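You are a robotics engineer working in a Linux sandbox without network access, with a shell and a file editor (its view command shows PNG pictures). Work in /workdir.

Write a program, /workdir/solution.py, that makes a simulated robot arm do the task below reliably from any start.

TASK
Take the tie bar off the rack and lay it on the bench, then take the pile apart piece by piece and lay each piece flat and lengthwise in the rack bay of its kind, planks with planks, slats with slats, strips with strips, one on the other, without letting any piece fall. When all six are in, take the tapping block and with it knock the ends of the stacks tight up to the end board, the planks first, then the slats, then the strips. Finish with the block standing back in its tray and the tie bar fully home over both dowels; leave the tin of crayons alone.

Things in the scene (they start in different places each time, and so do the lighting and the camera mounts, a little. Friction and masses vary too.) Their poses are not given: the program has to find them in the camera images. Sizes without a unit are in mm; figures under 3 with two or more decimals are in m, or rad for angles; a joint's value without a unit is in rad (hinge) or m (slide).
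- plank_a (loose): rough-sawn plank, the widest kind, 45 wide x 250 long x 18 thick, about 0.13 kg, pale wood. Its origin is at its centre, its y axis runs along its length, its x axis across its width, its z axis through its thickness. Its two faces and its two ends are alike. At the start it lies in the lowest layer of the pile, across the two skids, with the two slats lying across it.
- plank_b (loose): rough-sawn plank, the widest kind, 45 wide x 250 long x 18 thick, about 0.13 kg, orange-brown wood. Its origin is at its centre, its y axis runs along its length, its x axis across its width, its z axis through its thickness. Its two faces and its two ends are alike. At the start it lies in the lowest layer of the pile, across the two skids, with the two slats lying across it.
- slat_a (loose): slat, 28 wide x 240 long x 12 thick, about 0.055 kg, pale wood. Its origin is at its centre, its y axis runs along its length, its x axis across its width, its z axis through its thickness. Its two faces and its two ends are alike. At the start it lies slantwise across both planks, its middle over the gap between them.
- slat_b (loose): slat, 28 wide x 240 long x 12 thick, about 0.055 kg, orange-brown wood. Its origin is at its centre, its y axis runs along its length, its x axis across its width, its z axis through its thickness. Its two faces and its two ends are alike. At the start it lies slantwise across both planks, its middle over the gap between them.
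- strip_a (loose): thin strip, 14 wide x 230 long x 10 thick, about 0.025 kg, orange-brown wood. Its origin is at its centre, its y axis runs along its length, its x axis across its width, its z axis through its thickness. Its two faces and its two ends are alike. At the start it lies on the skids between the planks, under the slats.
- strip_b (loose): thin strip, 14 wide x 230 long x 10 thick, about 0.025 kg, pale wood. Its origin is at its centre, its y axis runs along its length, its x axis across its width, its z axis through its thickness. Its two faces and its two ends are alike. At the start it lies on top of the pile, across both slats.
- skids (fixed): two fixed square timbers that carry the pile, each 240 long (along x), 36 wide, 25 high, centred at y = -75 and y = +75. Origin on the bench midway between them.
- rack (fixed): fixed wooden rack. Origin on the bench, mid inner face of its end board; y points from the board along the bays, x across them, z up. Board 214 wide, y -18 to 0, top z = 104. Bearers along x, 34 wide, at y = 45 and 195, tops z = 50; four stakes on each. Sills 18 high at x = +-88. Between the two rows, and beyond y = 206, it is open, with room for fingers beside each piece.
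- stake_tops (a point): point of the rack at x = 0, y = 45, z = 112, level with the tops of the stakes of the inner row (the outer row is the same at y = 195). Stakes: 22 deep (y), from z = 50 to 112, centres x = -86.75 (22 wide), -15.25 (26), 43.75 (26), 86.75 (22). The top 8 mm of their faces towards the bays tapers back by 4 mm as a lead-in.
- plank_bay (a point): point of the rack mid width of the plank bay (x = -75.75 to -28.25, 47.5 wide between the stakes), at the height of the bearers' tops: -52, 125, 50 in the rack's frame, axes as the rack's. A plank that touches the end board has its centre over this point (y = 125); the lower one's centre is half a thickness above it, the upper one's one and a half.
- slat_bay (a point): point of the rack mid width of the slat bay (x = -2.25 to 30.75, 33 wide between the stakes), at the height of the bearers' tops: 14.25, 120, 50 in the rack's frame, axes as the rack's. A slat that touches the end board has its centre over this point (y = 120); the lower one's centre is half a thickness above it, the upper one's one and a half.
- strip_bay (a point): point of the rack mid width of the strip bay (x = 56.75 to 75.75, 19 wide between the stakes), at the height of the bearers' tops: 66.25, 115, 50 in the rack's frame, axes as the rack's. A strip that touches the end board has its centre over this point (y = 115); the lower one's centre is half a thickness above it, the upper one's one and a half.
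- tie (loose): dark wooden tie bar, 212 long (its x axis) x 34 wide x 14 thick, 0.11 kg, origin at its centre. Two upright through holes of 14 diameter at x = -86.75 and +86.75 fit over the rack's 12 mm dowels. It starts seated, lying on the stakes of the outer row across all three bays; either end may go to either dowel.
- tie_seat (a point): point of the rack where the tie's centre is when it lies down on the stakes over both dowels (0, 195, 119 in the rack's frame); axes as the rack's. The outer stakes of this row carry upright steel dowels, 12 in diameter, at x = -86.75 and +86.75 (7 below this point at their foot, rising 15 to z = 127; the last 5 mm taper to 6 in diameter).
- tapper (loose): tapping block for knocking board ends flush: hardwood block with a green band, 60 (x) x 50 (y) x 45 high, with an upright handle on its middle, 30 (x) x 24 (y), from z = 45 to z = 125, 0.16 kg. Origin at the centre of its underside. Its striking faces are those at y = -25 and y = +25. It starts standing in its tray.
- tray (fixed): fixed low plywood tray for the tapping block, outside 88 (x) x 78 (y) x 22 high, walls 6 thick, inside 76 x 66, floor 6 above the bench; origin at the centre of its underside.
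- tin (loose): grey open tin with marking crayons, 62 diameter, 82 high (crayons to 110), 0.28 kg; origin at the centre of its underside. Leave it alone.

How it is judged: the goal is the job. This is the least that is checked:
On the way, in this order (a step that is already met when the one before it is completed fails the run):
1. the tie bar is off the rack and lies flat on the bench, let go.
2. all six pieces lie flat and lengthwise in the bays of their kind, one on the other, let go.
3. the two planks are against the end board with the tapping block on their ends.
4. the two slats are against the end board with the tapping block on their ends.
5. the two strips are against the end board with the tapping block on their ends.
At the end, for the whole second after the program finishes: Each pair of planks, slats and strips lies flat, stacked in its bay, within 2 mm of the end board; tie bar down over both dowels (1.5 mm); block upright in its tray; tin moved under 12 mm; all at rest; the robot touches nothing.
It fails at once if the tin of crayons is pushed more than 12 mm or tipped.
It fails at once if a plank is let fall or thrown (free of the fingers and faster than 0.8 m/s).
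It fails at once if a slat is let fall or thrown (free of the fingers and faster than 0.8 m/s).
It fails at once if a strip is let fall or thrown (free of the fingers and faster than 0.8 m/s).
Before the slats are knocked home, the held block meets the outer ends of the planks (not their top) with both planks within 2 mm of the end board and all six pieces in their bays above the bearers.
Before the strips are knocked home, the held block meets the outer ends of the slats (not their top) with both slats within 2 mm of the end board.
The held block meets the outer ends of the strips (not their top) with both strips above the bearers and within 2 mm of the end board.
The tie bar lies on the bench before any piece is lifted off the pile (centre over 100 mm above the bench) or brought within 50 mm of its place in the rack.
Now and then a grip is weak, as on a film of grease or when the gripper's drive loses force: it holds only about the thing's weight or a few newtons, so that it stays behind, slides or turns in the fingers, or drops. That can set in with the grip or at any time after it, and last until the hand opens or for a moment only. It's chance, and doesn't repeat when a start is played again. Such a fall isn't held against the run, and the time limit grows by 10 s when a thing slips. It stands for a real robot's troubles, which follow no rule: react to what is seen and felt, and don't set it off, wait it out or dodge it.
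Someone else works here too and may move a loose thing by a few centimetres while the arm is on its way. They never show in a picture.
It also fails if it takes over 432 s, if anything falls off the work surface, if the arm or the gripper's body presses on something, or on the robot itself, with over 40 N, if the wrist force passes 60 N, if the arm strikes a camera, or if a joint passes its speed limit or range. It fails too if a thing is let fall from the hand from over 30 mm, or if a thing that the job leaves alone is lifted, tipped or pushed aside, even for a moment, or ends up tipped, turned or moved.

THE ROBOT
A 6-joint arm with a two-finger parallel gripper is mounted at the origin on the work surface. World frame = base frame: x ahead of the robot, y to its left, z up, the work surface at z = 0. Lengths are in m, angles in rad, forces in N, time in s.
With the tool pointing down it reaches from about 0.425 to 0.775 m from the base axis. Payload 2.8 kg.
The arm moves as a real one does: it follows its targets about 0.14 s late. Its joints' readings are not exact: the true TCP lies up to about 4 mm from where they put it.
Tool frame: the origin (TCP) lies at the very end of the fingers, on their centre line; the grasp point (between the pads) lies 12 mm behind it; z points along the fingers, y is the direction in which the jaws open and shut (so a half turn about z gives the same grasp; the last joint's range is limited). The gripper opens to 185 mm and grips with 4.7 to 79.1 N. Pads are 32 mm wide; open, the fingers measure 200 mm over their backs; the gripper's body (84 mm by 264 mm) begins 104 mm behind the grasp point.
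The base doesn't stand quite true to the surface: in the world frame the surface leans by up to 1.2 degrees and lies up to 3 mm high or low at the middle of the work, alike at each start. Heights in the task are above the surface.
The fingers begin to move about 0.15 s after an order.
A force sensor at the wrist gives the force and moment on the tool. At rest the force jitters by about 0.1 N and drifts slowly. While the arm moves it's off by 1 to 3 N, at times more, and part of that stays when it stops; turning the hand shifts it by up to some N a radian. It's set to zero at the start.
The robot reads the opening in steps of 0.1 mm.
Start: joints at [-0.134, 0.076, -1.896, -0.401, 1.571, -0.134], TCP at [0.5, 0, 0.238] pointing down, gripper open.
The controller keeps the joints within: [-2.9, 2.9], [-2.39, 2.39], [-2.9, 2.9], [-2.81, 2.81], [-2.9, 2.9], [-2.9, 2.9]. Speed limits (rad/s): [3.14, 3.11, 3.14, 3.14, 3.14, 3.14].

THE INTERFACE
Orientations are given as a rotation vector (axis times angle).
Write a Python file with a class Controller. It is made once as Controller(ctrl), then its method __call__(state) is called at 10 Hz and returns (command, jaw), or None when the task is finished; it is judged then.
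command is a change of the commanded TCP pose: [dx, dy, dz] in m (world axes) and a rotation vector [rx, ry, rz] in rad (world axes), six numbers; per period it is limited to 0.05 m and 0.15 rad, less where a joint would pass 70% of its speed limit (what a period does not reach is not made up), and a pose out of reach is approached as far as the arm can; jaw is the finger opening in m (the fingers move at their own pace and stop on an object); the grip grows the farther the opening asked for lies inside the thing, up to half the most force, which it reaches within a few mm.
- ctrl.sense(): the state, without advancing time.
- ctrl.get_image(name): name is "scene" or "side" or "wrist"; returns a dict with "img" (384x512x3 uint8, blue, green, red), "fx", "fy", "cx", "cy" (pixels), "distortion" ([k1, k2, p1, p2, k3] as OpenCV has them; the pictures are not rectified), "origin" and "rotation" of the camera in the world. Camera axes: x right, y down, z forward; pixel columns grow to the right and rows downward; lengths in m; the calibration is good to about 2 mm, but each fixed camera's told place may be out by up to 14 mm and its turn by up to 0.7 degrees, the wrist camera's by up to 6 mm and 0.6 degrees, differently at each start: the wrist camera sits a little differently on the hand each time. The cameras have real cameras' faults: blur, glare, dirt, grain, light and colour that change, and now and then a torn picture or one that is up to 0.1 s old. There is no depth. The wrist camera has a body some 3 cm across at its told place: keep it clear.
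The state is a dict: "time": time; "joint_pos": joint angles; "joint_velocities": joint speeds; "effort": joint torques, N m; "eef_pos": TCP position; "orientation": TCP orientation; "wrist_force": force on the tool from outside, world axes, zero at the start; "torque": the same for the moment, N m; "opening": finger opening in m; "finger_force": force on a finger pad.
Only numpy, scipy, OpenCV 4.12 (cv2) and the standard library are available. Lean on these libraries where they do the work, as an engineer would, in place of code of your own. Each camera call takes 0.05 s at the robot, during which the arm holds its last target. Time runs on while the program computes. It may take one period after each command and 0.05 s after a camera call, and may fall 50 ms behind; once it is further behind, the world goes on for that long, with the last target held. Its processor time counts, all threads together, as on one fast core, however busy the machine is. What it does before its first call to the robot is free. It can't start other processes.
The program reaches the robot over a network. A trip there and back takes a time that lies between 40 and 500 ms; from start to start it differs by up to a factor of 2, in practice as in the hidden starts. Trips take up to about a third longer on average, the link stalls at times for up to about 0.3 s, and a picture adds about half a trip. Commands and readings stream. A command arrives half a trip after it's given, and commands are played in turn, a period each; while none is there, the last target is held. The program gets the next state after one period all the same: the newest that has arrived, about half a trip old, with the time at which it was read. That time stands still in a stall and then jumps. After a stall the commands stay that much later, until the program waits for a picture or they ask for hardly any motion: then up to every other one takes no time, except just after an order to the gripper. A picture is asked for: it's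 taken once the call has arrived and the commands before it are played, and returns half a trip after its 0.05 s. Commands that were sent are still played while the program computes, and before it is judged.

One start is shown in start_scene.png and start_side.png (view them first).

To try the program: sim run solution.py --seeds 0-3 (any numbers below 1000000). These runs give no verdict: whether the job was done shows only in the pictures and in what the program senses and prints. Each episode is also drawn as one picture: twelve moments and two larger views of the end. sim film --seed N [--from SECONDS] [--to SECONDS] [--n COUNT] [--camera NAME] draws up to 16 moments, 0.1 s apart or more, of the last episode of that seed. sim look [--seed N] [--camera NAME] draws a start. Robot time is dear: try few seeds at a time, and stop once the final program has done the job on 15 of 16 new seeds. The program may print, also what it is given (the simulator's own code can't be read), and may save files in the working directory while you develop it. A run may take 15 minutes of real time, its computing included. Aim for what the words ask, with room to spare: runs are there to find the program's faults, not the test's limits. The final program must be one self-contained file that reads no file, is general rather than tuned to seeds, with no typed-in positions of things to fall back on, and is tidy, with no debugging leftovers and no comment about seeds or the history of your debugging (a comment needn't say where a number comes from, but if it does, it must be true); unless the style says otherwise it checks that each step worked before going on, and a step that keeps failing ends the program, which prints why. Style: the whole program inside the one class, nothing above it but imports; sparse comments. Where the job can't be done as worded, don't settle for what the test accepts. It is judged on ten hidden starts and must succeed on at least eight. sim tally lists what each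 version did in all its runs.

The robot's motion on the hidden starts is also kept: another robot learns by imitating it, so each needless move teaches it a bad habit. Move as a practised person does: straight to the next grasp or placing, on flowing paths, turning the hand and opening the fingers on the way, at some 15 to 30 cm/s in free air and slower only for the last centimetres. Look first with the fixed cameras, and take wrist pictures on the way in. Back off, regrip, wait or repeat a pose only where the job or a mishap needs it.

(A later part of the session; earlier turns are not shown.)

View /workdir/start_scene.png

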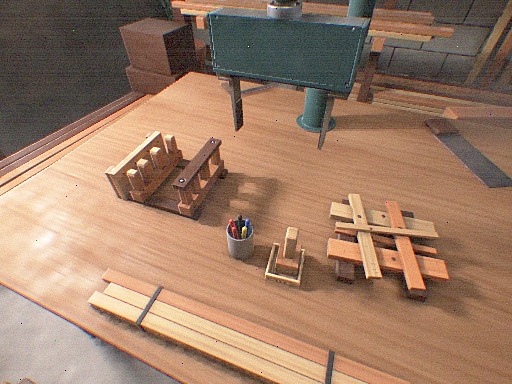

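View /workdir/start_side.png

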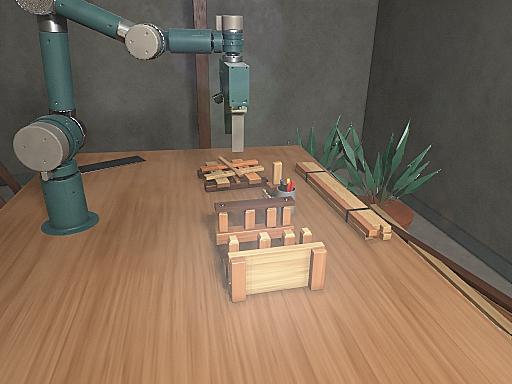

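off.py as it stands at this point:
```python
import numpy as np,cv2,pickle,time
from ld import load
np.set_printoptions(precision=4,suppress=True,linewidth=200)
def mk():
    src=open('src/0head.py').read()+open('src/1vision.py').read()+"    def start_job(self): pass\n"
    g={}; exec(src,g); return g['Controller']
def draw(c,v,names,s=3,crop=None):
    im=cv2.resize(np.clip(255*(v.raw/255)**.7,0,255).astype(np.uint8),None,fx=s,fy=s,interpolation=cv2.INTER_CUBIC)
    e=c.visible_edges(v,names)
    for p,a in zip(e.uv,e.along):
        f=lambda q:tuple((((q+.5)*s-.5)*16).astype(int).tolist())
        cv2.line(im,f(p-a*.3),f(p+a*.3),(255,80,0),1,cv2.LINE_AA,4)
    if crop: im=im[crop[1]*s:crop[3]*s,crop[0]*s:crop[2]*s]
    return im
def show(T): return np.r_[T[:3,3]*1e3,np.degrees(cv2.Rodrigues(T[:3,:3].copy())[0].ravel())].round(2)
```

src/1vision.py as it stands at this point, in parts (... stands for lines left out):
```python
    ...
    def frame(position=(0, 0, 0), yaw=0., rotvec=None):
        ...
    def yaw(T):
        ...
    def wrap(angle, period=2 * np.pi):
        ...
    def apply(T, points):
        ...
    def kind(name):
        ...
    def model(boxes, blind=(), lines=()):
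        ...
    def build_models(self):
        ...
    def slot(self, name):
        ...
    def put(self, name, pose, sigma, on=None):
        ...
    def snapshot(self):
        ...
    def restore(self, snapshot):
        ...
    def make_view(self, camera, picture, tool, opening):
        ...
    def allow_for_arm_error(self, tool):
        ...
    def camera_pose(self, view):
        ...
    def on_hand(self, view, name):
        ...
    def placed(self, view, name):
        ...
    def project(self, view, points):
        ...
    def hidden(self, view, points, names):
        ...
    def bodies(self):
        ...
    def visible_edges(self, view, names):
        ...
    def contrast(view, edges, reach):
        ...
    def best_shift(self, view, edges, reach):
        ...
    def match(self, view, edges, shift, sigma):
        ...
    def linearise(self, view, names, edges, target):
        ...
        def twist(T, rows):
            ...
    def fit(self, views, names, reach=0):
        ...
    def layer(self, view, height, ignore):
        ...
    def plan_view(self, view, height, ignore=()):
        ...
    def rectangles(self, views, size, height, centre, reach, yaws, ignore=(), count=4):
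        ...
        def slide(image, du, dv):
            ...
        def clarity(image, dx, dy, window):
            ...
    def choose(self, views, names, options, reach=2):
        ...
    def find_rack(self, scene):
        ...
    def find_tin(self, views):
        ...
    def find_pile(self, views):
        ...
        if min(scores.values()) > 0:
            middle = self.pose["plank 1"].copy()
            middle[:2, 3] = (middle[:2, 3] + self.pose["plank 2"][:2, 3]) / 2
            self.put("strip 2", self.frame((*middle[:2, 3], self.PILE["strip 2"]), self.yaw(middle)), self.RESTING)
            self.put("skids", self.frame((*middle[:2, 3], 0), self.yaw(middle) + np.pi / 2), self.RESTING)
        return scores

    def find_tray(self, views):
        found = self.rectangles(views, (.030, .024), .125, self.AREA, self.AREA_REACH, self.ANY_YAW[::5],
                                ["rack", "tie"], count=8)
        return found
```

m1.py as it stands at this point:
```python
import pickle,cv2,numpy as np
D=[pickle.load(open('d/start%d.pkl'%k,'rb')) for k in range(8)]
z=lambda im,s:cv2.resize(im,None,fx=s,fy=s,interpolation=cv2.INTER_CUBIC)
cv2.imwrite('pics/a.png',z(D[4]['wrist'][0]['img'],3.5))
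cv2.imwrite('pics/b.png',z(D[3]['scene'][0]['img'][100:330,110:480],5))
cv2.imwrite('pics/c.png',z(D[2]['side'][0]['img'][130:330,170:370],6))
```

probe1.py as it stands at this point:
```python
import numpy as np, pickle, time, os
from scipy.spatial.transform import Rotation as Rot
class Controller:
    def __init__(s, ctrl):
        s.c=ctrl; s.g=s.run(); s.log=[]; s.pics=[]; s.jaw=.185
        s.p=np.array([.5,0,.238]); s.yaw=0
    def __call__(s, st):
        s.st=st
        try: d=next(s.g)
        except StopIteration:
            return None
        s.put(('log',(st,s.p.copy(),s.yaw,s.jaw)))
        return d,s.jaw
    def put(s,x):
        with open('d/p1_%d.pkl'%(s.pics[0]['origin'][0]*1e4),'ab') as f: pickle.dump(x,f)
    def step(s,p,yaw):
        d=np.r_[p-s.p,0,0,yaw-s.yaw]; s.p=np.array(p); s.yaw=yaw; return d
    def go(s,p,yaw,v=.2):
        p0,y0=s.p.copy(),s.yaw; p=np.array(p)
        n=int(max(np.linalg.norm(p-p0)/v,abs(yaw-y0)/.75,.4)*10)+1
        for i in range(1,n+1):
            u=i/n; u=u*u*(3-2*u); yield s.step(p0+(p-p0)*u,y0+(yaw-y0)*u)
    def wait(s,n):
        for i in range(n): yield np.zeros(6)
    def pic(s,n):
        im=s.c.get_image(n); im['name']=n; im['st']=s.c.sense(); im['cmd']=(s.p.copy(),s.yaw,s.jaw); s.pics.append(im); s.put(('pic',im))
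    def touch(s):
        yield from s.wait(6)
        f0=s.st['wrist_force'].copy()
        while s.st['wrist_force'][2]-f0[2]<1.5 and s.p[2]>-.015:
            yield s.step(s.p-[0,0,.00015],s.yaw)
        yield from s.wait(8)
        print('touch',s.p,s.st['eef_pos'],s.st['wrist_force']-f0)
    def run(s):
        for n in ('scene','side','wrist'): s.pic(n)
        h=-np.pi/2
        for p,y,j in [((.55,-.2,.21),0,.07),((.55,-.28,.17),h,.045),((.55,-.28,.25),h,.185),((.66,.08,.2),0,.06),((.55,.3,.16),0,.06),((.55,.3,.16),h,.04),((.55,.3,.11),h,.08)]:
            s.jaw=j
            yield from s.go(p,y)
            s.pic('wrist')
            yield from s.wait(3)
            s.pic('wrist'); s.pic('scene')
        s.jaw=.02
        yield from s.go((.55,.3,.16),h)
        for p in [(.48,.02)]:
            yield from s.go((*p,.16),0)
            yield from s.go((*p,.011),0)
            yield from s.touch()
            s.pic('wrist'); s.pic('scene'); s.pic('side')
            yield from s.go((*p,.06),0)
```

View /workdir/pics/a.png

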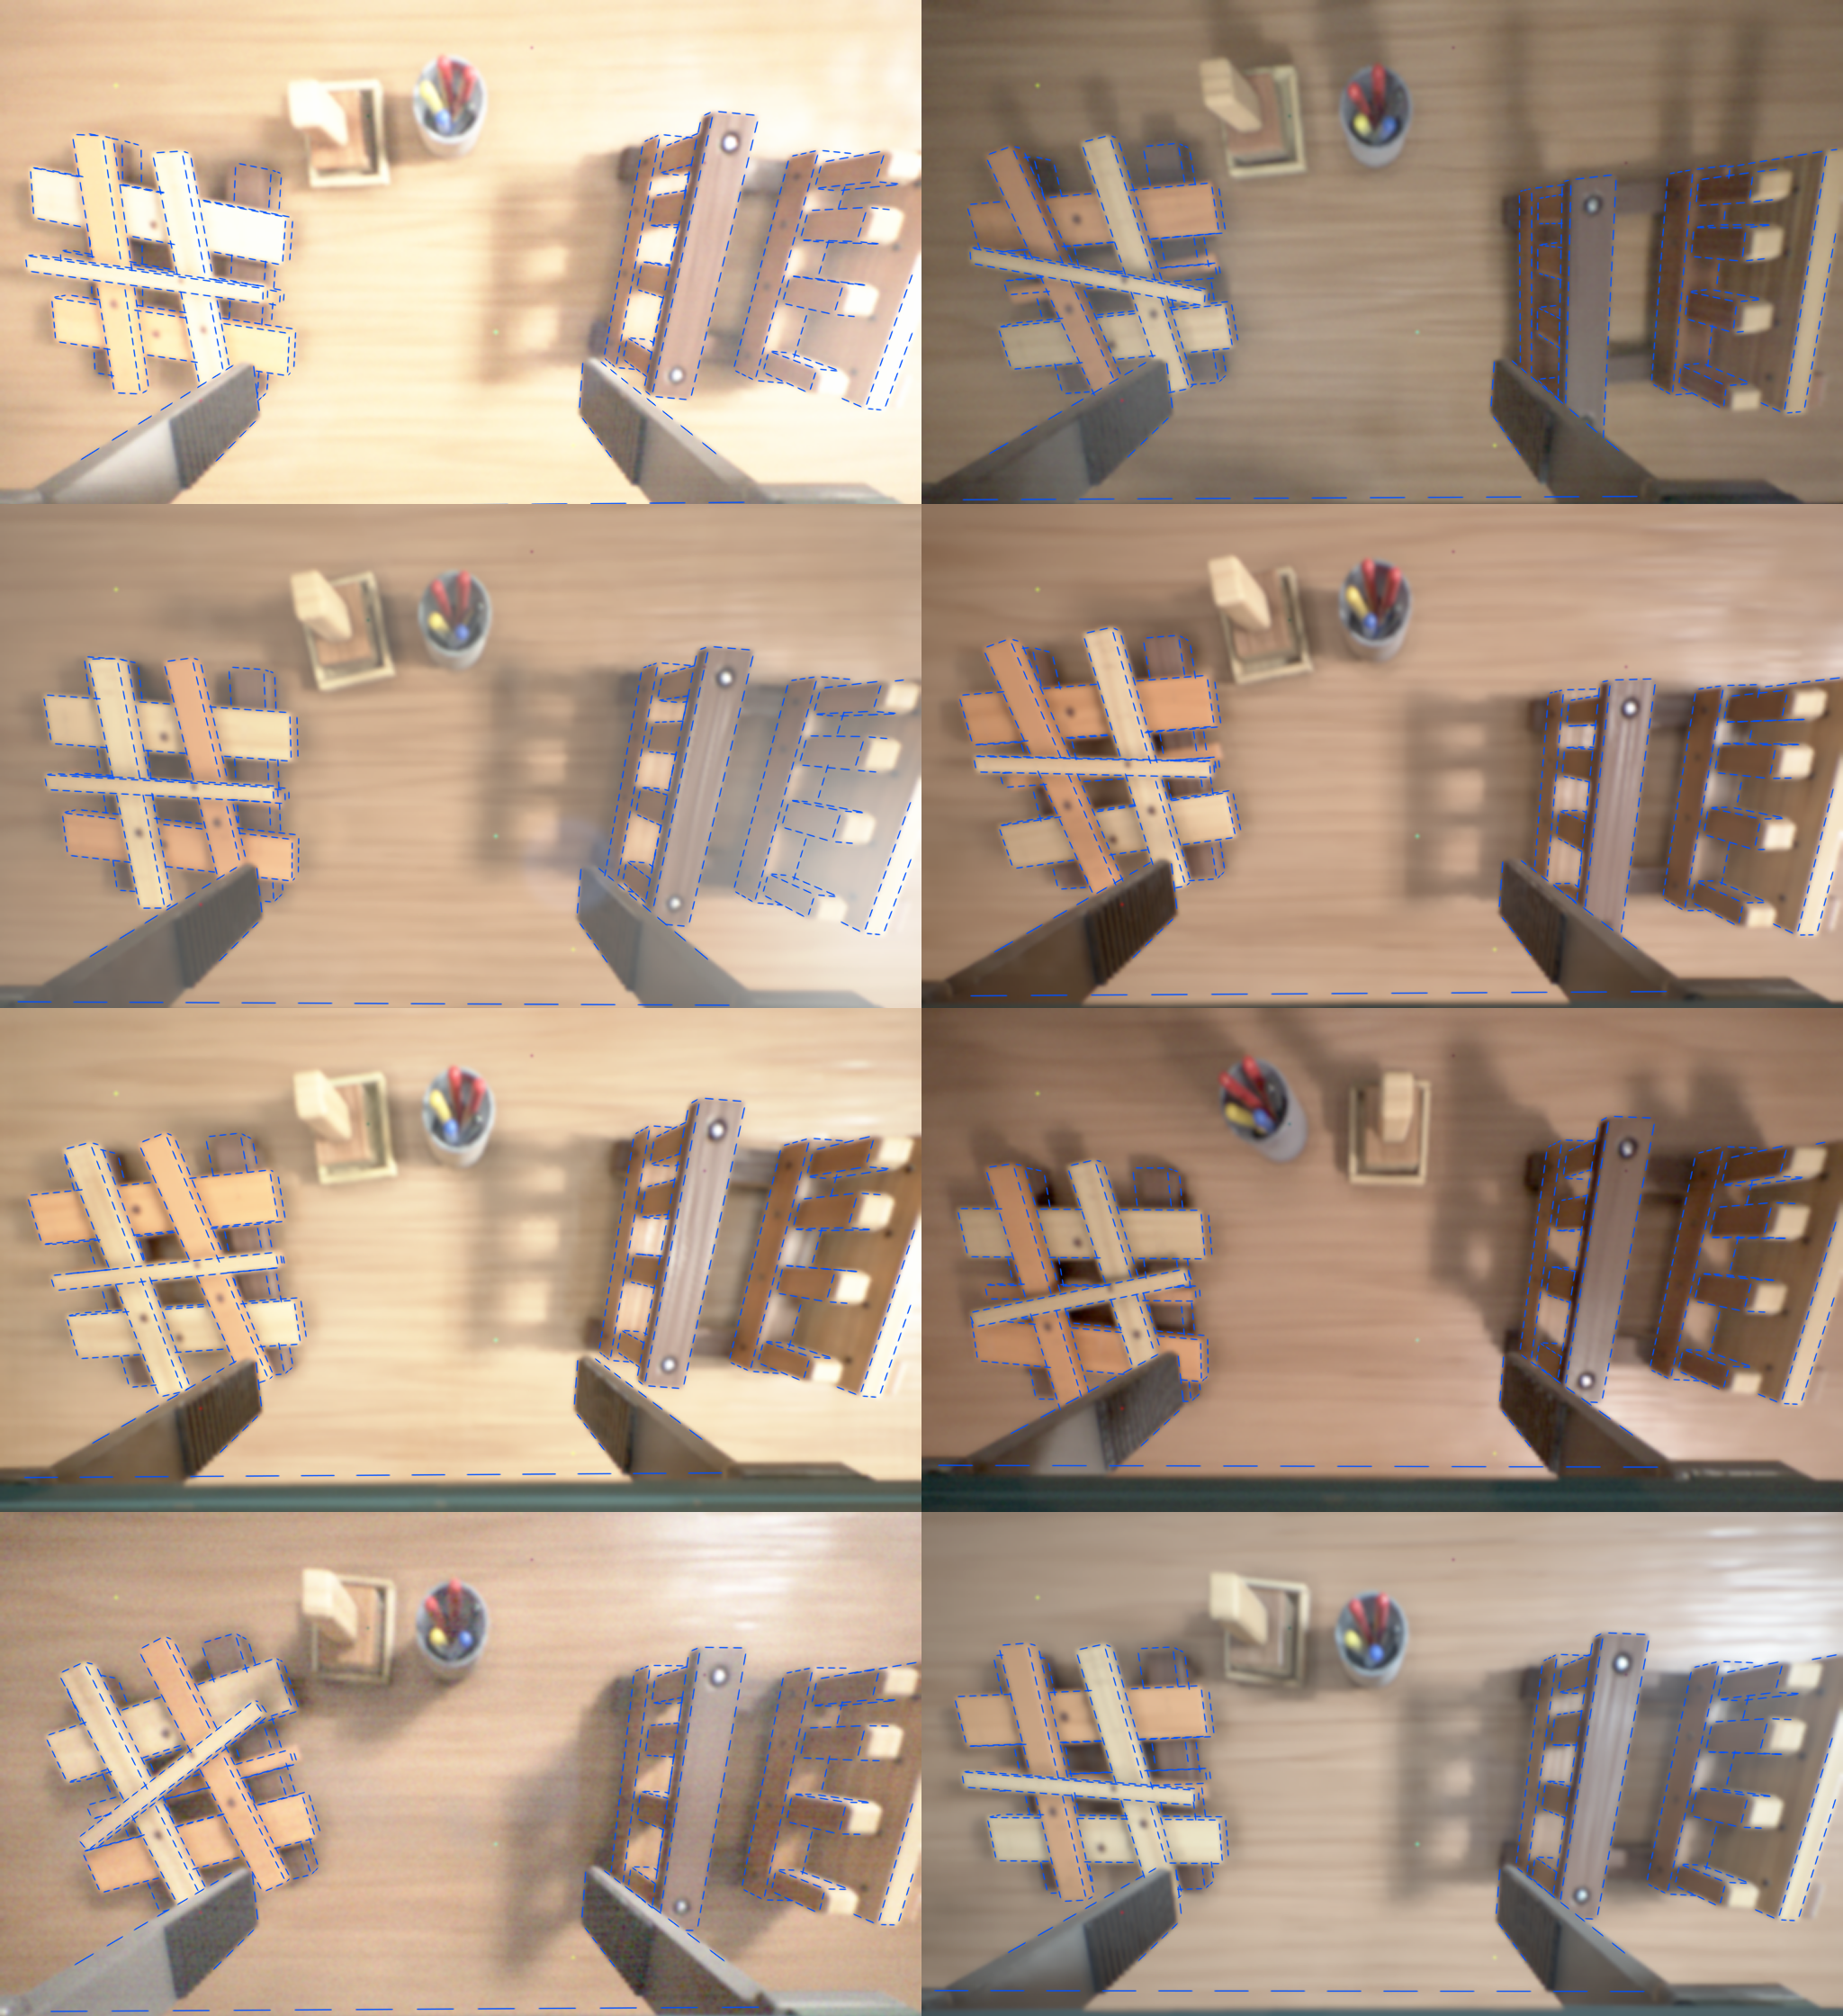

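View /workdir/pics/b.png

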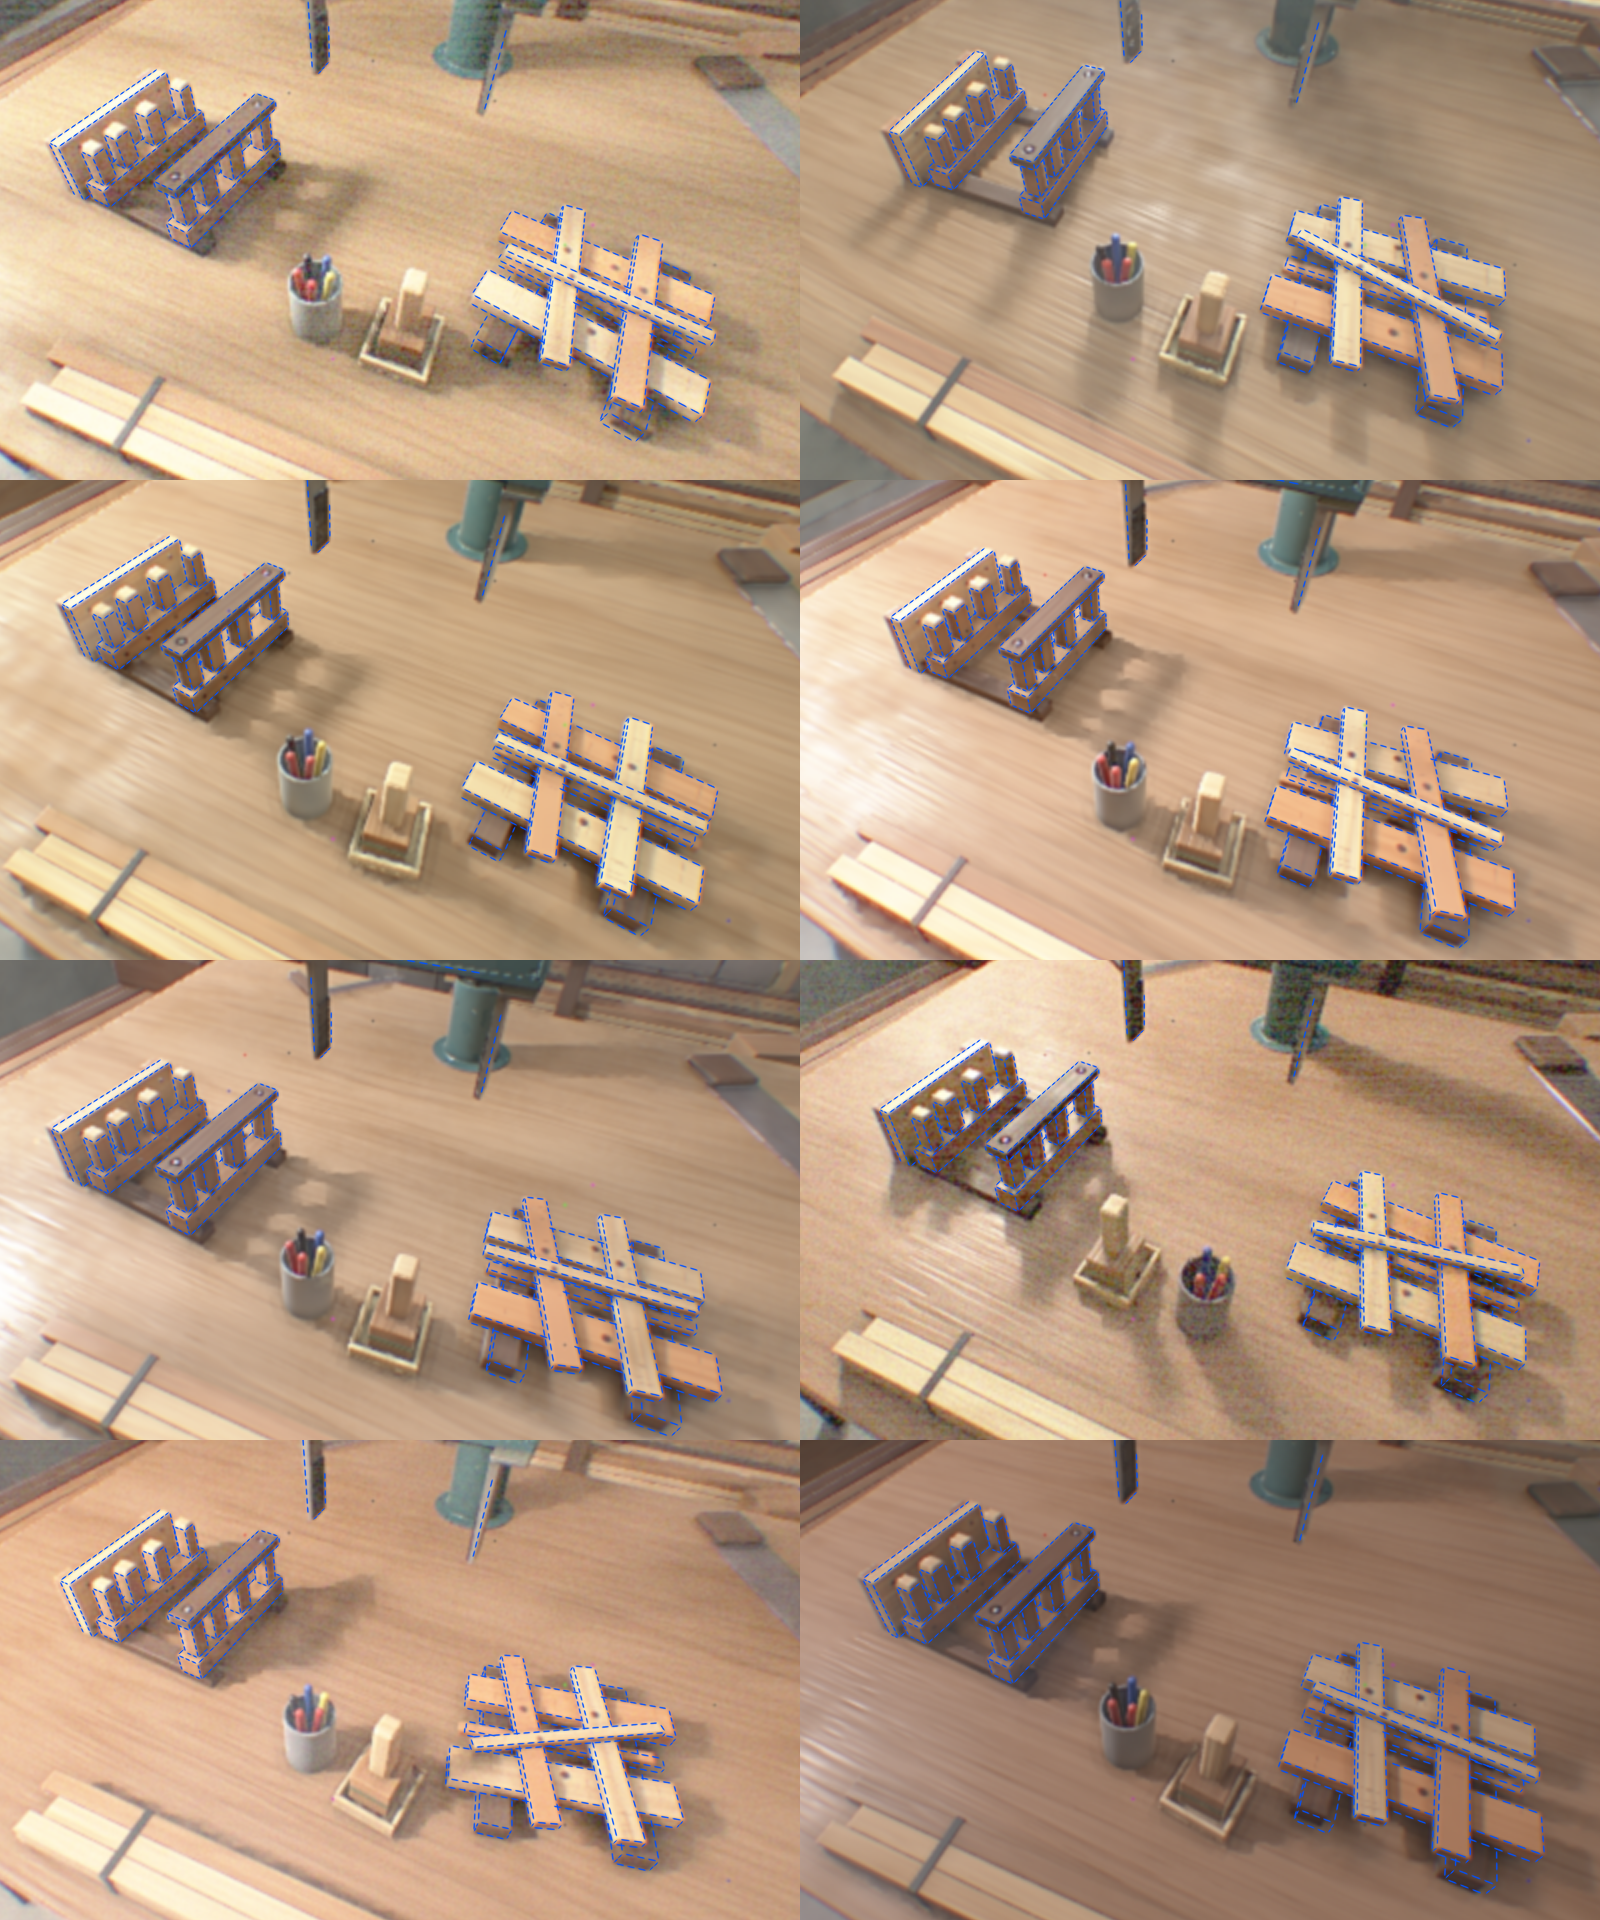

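```bash
cd /workdir; python3 - <<'E'
s=open('src/1vision.py').read()
i=s.index("    def find_tray")
s=s[:i]+'''    def find_tray(self, views):
        options = [[("tray", self.frame((x, y, 0), yaw + turn), self.RESTING),
                    ("block", self.frame((0, 0, .006)), (.004, .004, .0002, .001, .001, .06), "tray")]
                   for _, x, y, yaw in self.rectangles(views, (.088, .078), .022, self.AREA, self.AREA_REACH,
                                                       self.ANY_YAW[::3], ["rack", "tie", "tin", *self.PILE], count=3)
                   for turn in (0, np.pi / 2)]
        return self.choose(views, ["tray", "block"], options, 0)

'''
open('src/1vision.py','w').write(s)
E
cat > cal.py <<'E'
from off import *
import sys
C=mk()
# shape parameters (mm): tip y, tip z, back x, back y, outer y top, outer y tip, outer x, body x, body z
S0=np.array([0,0,-16,0,8.5,6.3,16,30,-139.]); SIG=np.array([.5,.3,.7,.5,1.5,1.5,.7,8,12])
def lines(p,s): return [((-15,p[0]*s,p[1]),(15,p[0]*s,p[1])),((p[2],p[3]*s,-46),(p[2],p[3]*s,-3)),((p[6],p[4]*s,-100),(p[6],p[5]*s,-5))]
class K(C):
    def hand(s,p):
        m={}
        for n,q in (('left',1),('right',-1)):
            m[n]=s.model([],blind=[(-14,14,*sorted((q,5*q)),-124,-1),(-20,20,*sorted((0,45*q)),-124,-108)],lines=lines(p,q))
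        m['body']=s.model([],blind=[(-p[7],p[7]-.3,-132,132,-240,p[8]-.3)],lines=[((p[7],-80,p[8]),(p[7],80,p[8]))])
        return m
    def shape(s): return S0+1e3*np.concatenate([s.pose['s%d'%i][:3,3] for i in range(3)])
    def visible_edges(s,v,names):
        s.models.update(s.hand(s.shape())); e=C.visible_edges(s,v,names); e.p=s.shape(); e.idx=np.zeros(len(e.uv),int); e.l0=e.local.copy()
        for k,n in enumerate(names):
            if n in('left','right','body'):
                for i in np.nonzero(e.owner==k)[0]: e.idx[i]=np.linalg.norm(s.models[n].vectors[:,0]-e.local[i],axis=1).argmin()
        e.B=np.zeros((len(e.uv),3,9))
        for k,n in enumerate(names):
            if n in('left','right','body'): r=e.owner==k; e.B[r]=BB[n][e.idx[r]]
        return e
    def linearise(s,v,names,e,t):
        e.local=e.l0+e.B@(s.shape()-e.p); J,r=C.linearise(s,v,names,e,t); l=e.local.copy()
        if e.B.any():
          for i in range(9):
            e.local=l+e.B[:,:,i]*.01; J[:,s.slot('s%d'%(i//3)).start+i%3]=(r-C.linearise(s,v,names,e,t)[1])/1e-5
        return J,r
k0=K(None); h0=k0.hand(S0); BB={n:np.stack([(k0.hand(S0+.001*np.eye(9)[i])[n].vectors[:,0]-h0[n].vectors[:,0])/.001 for i in range(9)],2) for n in h0}
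def new(prev):
    c=K(None); n=len(c.cov); c.names+=['s0','s1','s2']; cov=np.eye(n+18)*1e-10; cov[:n,:n]=c.cov; c.cov=cov
    for i in range(3): c.put('s%d'%i,np.eye(4),np.r_[SIG[3*i:3*i+3]*1e-3,1e-5,1e-5,1e-5])
    if prev:
        c.cov[-18:,-18:]=prev.cov[-18:,-18:]
        for i in range(3): c.pose['s%d'%i]=prev.pose['s%d'%i]
    return c
HAND=['left','right','body']
def start(c,w,sc,st):
    tool=c.frame(st['eef_pos'],rotvec=st['orientation']); c.mount=np.linalg.inv(tool)@c.frame(w['origin'],rotvec=w['rotation'])
    v=c.make_view('wrist',w,tool,st['opening']); s=c.make_view('scene',sc,tool,st['opening'])
    c.fit([v],HAND[:2],8); c.fit([v],HAND[2:],14); c.find_rack(s); c.fit([v],['rack','tie'],12); c.find_tin([v,s]); c.find_pile([v,s]); q=c.find_tray([v,s])
    print('tray',round(q,2),show(c.pose['tray']),show(c.pose['wrist']),c.shape().round(2))
if __name__=='__main__':
  c=None; ims=[]
  for k in (0,1,5,6,7):
    d=pickle.load(open('d/start%d.pkl'%k,'rb')); c=new(c); start(c,d['wrist'][0],d['scene'][0],d['st'])
  for k in (2,3,4):
    o=load('d/p1_%d.pkl'%k); P=o['pic']; c=new(c); start(c,P[2],P[0],o['log'][0][0])
    W=[p for p in P if p['name']=='wrist']
    for w in W[2::2]+W[-1:]:
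        v=c.make_view('wrist',w,None,w['st']['opening'])
        names=['rack','tie','tray','block',*list(c.PILE)[:5]]
        b=c.pose['base']@v.tool
        sc=c.fit([v],names,4); sc.update(c.fit([v],HAND))
        print({a:round(float(b),2) for a,b in sc.items() if b>0},'tool jump',show(np.linalg.inv(b)@c.pose['base']@v.tool))
        if k==4: ims.append(draw(c,v,c.bodies(),2,(0,0,512,290)))
    print(k,'tool z',(c.pose['base']@v.tool)[2,3],'mount',show(c.pose['wrist']),np.sqrt(np.diag(c.cov))[6:12]*1e3,'base',show(c.pose['base']),c.shape().round(2))
  print(np.sqrt(np.diag(c.cov))[-18:]*1e3)
  cv2.imwrite('pics/a.png',np.vstack([np.hstack(ims[i:i+2]) for i in range(0,8,2)]))
E
python3 cal.py
```

View /workdir/pics/a.png

```text
tray 0.57 [667.84  85.1    0.03  -0.    -0.01   2.72] [-0.72 -3.31  3.31  0.11 -0.13  0.55] [   0.08   -0.02  -15.9    -0.      9.52    5.77   15.81   30.1  -138.82]
tray 0.62 [676.91  83.22  -0.01   0.01   0.02   4.82] [ 3.84 -2.64  2.28  0.04  0.01  0.32] [   0.07   -0.03  -15.8    -0.04   10.15    5.98   15.71   29.15 -137.42]
tray 0.55 [673.53 -36.24   0.02  -0.     0.01   0.13] [-1.23  4.12  0.85 -0.05 -0.18 -0.1 ] [   0.05   -0.03  -15.64   -0.01   10.42    6.09   15.75   25.21 -132.  ]
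tray 0.46 [683.3   80.14  -0.02  -0.    -0.    85.91] [-1.85 -1.22  5.78  0.14 -0.01  0.38] [   0.16   -0.05  -15.58   -0.03   10.64    6.34   15.73   25.98 -133.34]
tray 0.56 [671.85  83.51  -0.08  -0.    -0.01  -7.64] [ 2.37 -0.5   2.87  0.19 -0.29  0.45] [   0.15   -0.06  -15.54   -0.04   10.93    6.55   15.66   26.04 -133.19]
tray 0.5 [678.63  89.57   0.07   0.01   0.01  12.08] [ 0.2  -4.43 -0.01 -0.01 -0.42 -0.12] [   0.1    -0.06  -15.61   -0.09   10.9     6.45   15.57   26.03 -133.25]
{'rack': 0.45, 'tie': 0.65, 'tray': 0.28, 'block': 0.23, 'strip 1': 0.51, 'slat 1': 0.37, 'plank 1': 0.61, 'plank 2': 0.45, 'left': 0.69, 'right': 0.78, 'body': 0.57} tool jump [ 0.87 -0.24 -0.24  0.12  0.05  0.02]
{'rack': 0.45, 'tie': 0.42, 'left': 0.67, 'right': 0.74, 'body': 0.68} tool jump [ 0.89  0.1   0.6   0.06 -0.12 -0.01]
{'rack': 0.5, 'tie': 0.47, 'left': 0.78, 'right': 0.77, 'body': 0.69} tool jump [-0.15  0.34 -0.15  0.01 -0.03 -0.  ]
{'rack': 0.55, 'tie': 0.64, 'tray': 0.44, 'block': 0.42, 'strip 1': 0.42, 'slat 1': 0.52, 'slat 2': 0.53, 'plank 1': 0.43, 'plank 2': 0.52, 'left': 0.81, 'right': 0.78, 'body': 0.56} tool jump [-0.84  0.22  1.39 -0.14 -0.1   0.01]
{'tray': 0.37, 'block': 0.29, 'strip 1': 0.53, 'slat 1': 0.51, 'slat 2': 0.76, 'plank 1': 0.69, 'plank 2': 0.39, 'left': 0.71, 'right': 0.61, 'body': 0.58} tool jump [-0.26  1.37 -0.21 -0.07 -0.04  0.01]
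{'tray': 0.35, 'block': 0.22, 'strip 1': 0.71, 'slat 1': 0.7, 'slat 2': 0.53, 'plank 1': 0.65, 'plank 2': 0.55, 'left': 0.57, 'right': 0.58, 'body': 0.68} tool jump [-0.31  0.7   0.1   0.03  0.03 -0.05]
{'tray': 0.28, 'block': 0.17, 'strip 1': 0.71, 'slat 1': 0.69, 'slat 2': 0.51, 'plank 1': 0.65, 'plank 2': 0.53, 'left': 0.62, 'right': 0.68, 'body': 0.71} tool jump [-0.16 -0.16  0.02  0.01  0.02 -0.01]
{'rack': 0.48, 'tray': 0.32, 'block': 0.05, 'strip 1': 0.27, 'slat 1': 0.11, 'plank 1': 0.35, 'plank 2': 0.34, 'left': 0.57, 'right': 0.46, 'body': 0.54} tool jump [ 1.88 -1.93  0.59  0.02  0.14 -0.01]
2 tool z 0.009019607401347744 mount [-0.51 -5.82 -0.22 -0.08 -0.27 -0.18] [0.1561 0.3801 0.4667 1.059  0.6607 0.5499] base [ 1.12  0.   -3.71  0.9  -0.14  0.06] [   0.02   -0.07  -14.74    0.12   12.07    7.37   16.09   26.8  -132.48]
tray 0.58 [674.7   85.18  -0.05   0.02   0.01  10.34] [-0.49 -1.59  4.47  0.1   0.09  0.23] [   0.02   -0.08  -14.74    0.12   12.07    7.39   16.06   26.72 -132.44]
{'rack': 0.64, 'tie': 0.58, 'tray': 0.49, 'block': 0.2, 'strip 1': 0.54, 'slat 1': 0.41, 'plank 1': 0.59, 'plank 2': 0.57, 'left': 0.7, 'right': 0.82, 'body': 0.68} tool jump [ 0.95 -0.38 -0.36  0.05 -0.01  0.01]
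{'rack': 0.57, 'tie': 0.5, 'left': 0.78, 'right': 0.73, 'body': 0.66} tool jump [ 1.11 -0.17  0.52  0.03 -0.15 -0.  ]
{'rack': 0.57, 'tie': 0.5, 'left': 0.8, 'right': 0.8, 'body': 0.65} tool jump [ 0.36  0.19  0.03  0.   -0.06  0.01]
{'rack': 0.51, 'tie': 0.7, 'tray': 0.68, 'block': 0.38, 'strip 1': 0.48, 'slat 1': 0.52, 'slat 2': 0.56, 'plank 1': 0.52, 'plank 2': 0.46, 'left': 0.84, 'right': 0.83, 'body': 0.67} tool jump [-1.46 -0.14  1.42 -0.11 -0.03 -0.  ]
{'tray': 0.56, 'block': 0.23, 'strip 1': 0.67, 'slat 1': 0.77, 'slat 2': 0.7, 'plank 1': 0.84, 'plank 2': 0.45, 'left': 0.57, 'right': 0.78, 'body': 0.67} tool jump [-0.3   1.52 -0.02 -0.07 -0.03 -0.03]
{'tray': 0.42, 'block': 0.22, 'strip 1': 0.84, 'slat 1': 0.83, 'slat 2': 0.58, 'plank 1': 0.66, 'plank 2': 0.82, 'left': 0.77, 'right': 0.79, 'body': 0.7} tool jump [-0.03  0.39  0.26  0.01  0.06 -0.05]
{'tray': 0.38, 'block': 0.29, 'strip 1': 0.82, 'slat 1': 0.82, 'slat 2': 0.55, 'plank 1': 0.62, 'plank 2': 0.68, 'left': 0.68, 'right': 0.78, 'body': 0.72} tool jump [-0.15 -0.16 -0.08 -0.02  0.03 -0.01]
{'rack': 0.68, 'tray': 0.38, 'block': 0.02, 'strip 1': 0.49, 'slat 1': 0.31, 'plank 1': 0.37, 'plank 2': 0.45, 'left': 0.57, 'right': 0.44, 'body': 0.69} tool jump [ 1.6  -2.12  0.5   0.09  0.02  0.01]
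3 tool z 0.0021703372937446697 mount [-0.87 -1.93  4.24  0.07  0.19  0.23] [0.1424 0.2986 0.396  0.9189 0.6267 0.5183] base [ 0.98 -0.63 -5.69  0.99 -0.36  0.06] [   0.08   -0.07  -14.43    0.06   12.07    7.37   16.34   27.07 -132.6 ]
tray 0.59 [676.86  77.88  -0.22   0.01   0.01   6.94] [-0.13  0.56 -2.37  0.06 -0.03  0.37] [   0.07   -0.05  -14.41    0.06   12.08    7.36   16.33   27.54 -133.21]
{'rack': 0.65, 'tie': 0.65, 'tray': 0.59, 'block': 0.34, 'strip 1': 0.6, 'slat 1': 0.53, 'plank 1': 0.63, 'plank 2': 0.51, 'left': 0.74, 'right': 0.84, 'body': 0.63} tool jump [ 1.1  -0.62 -1.01  0.06  0.07 -0.02]
{'rack': 0.6, 'tie': 0.47, 'left': 0.69, 'right': 0.71, 'body': 0.58} tool jump [ 0.95 -0.14  0.71  0.04 -0.11 -0.  ]
{'rack': 0.63, 'tie': 0.49, 'left': 0.78, 'right': 0.79, 'body': 0.62} tool jump [-0.    0.42  0.3   0.04 -0.03  0.02]
{'rack': 0.62, 'tie': 0.69, 'tray': 0.73, 'block': 0.53, 'strip 1': 0.4, 'slat 1': 0.52, 'slat 2': 0.59, 'plank 1': 0.5, 'plank 2': 0.43, 'left': 0.83, 'right': 0.81, 'body': 0.64} tool jump [-2.37  0.09  1.37 -0.16  0.04 -0.08]
{'tray': 0.56, 'block': 0.54, 'strip 1': 0.64, 'slat 1': 0.81, 'slat 2': 0.67, 'plank 1': 0.74, 'plank 2': 0.42, 'left': 0.46, 'right': 0.76, 'body': 0.64} tool jump [-0.18  1.59  0.6  -0.08  0.    0.06]
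{'tray': 0.43, 'block': 0.44, 'strip 1': 0.8, 'slat 1': 0.79, 'slat 2': 0.53, 'plank 1': 0.63, 'plank 2': 0.64, 'left': 0.62, 'right': 0.75, 'body': 0.6} tool jump [-0.16  0.15 -0.39 -0.04 -0.   -0.05]
{'tray': 0.45, 'block': 0.48, 'strip 1': 0.77, 'slat 1': 0.76, 'slat 2': 0.49, 'plank 1': 0.55, 'plank 2': 0.73, 'left': 0.71, 'right': 0.75, 'body': 0.65} tool jump [-0.17 -0.13 -0.32 -0.03  0.01 -0.01]
{'rack': 0.67, 'tray': 0.38, 'block': 0.03, 'strip 1': 0.43, 'slat 1': 0.34, 'plank 1': 0.39, 'plank 2': 0.34, 'left': 0.6, 'right': 0.45, 'body': 0.67} tool jump [ 1.64 -1.95  0.04  0.02  0.03  0.08]
4 tool z 0.0023546297279600946 mount [-0.06  0.44 -2.38  0.03 -0.03  0.42] [0.1463 0.2783 0.4096 0.9    0.6281 0.5404] base [ 0.42 -0.13 -5.57  0.91 -0.37  0.  ] [   0.06   -0.04  -14.39    0.11   12.1     7.34   16.41   27.51 -133.  ]
[0.0735 0.2869 0.1789 0.01   0.01   0.01   0.0622 0.0795 0.0942 0.01   0.01   0.01   0.17   1.4755 2.0741 0.01   0.01   0.01  ]
```

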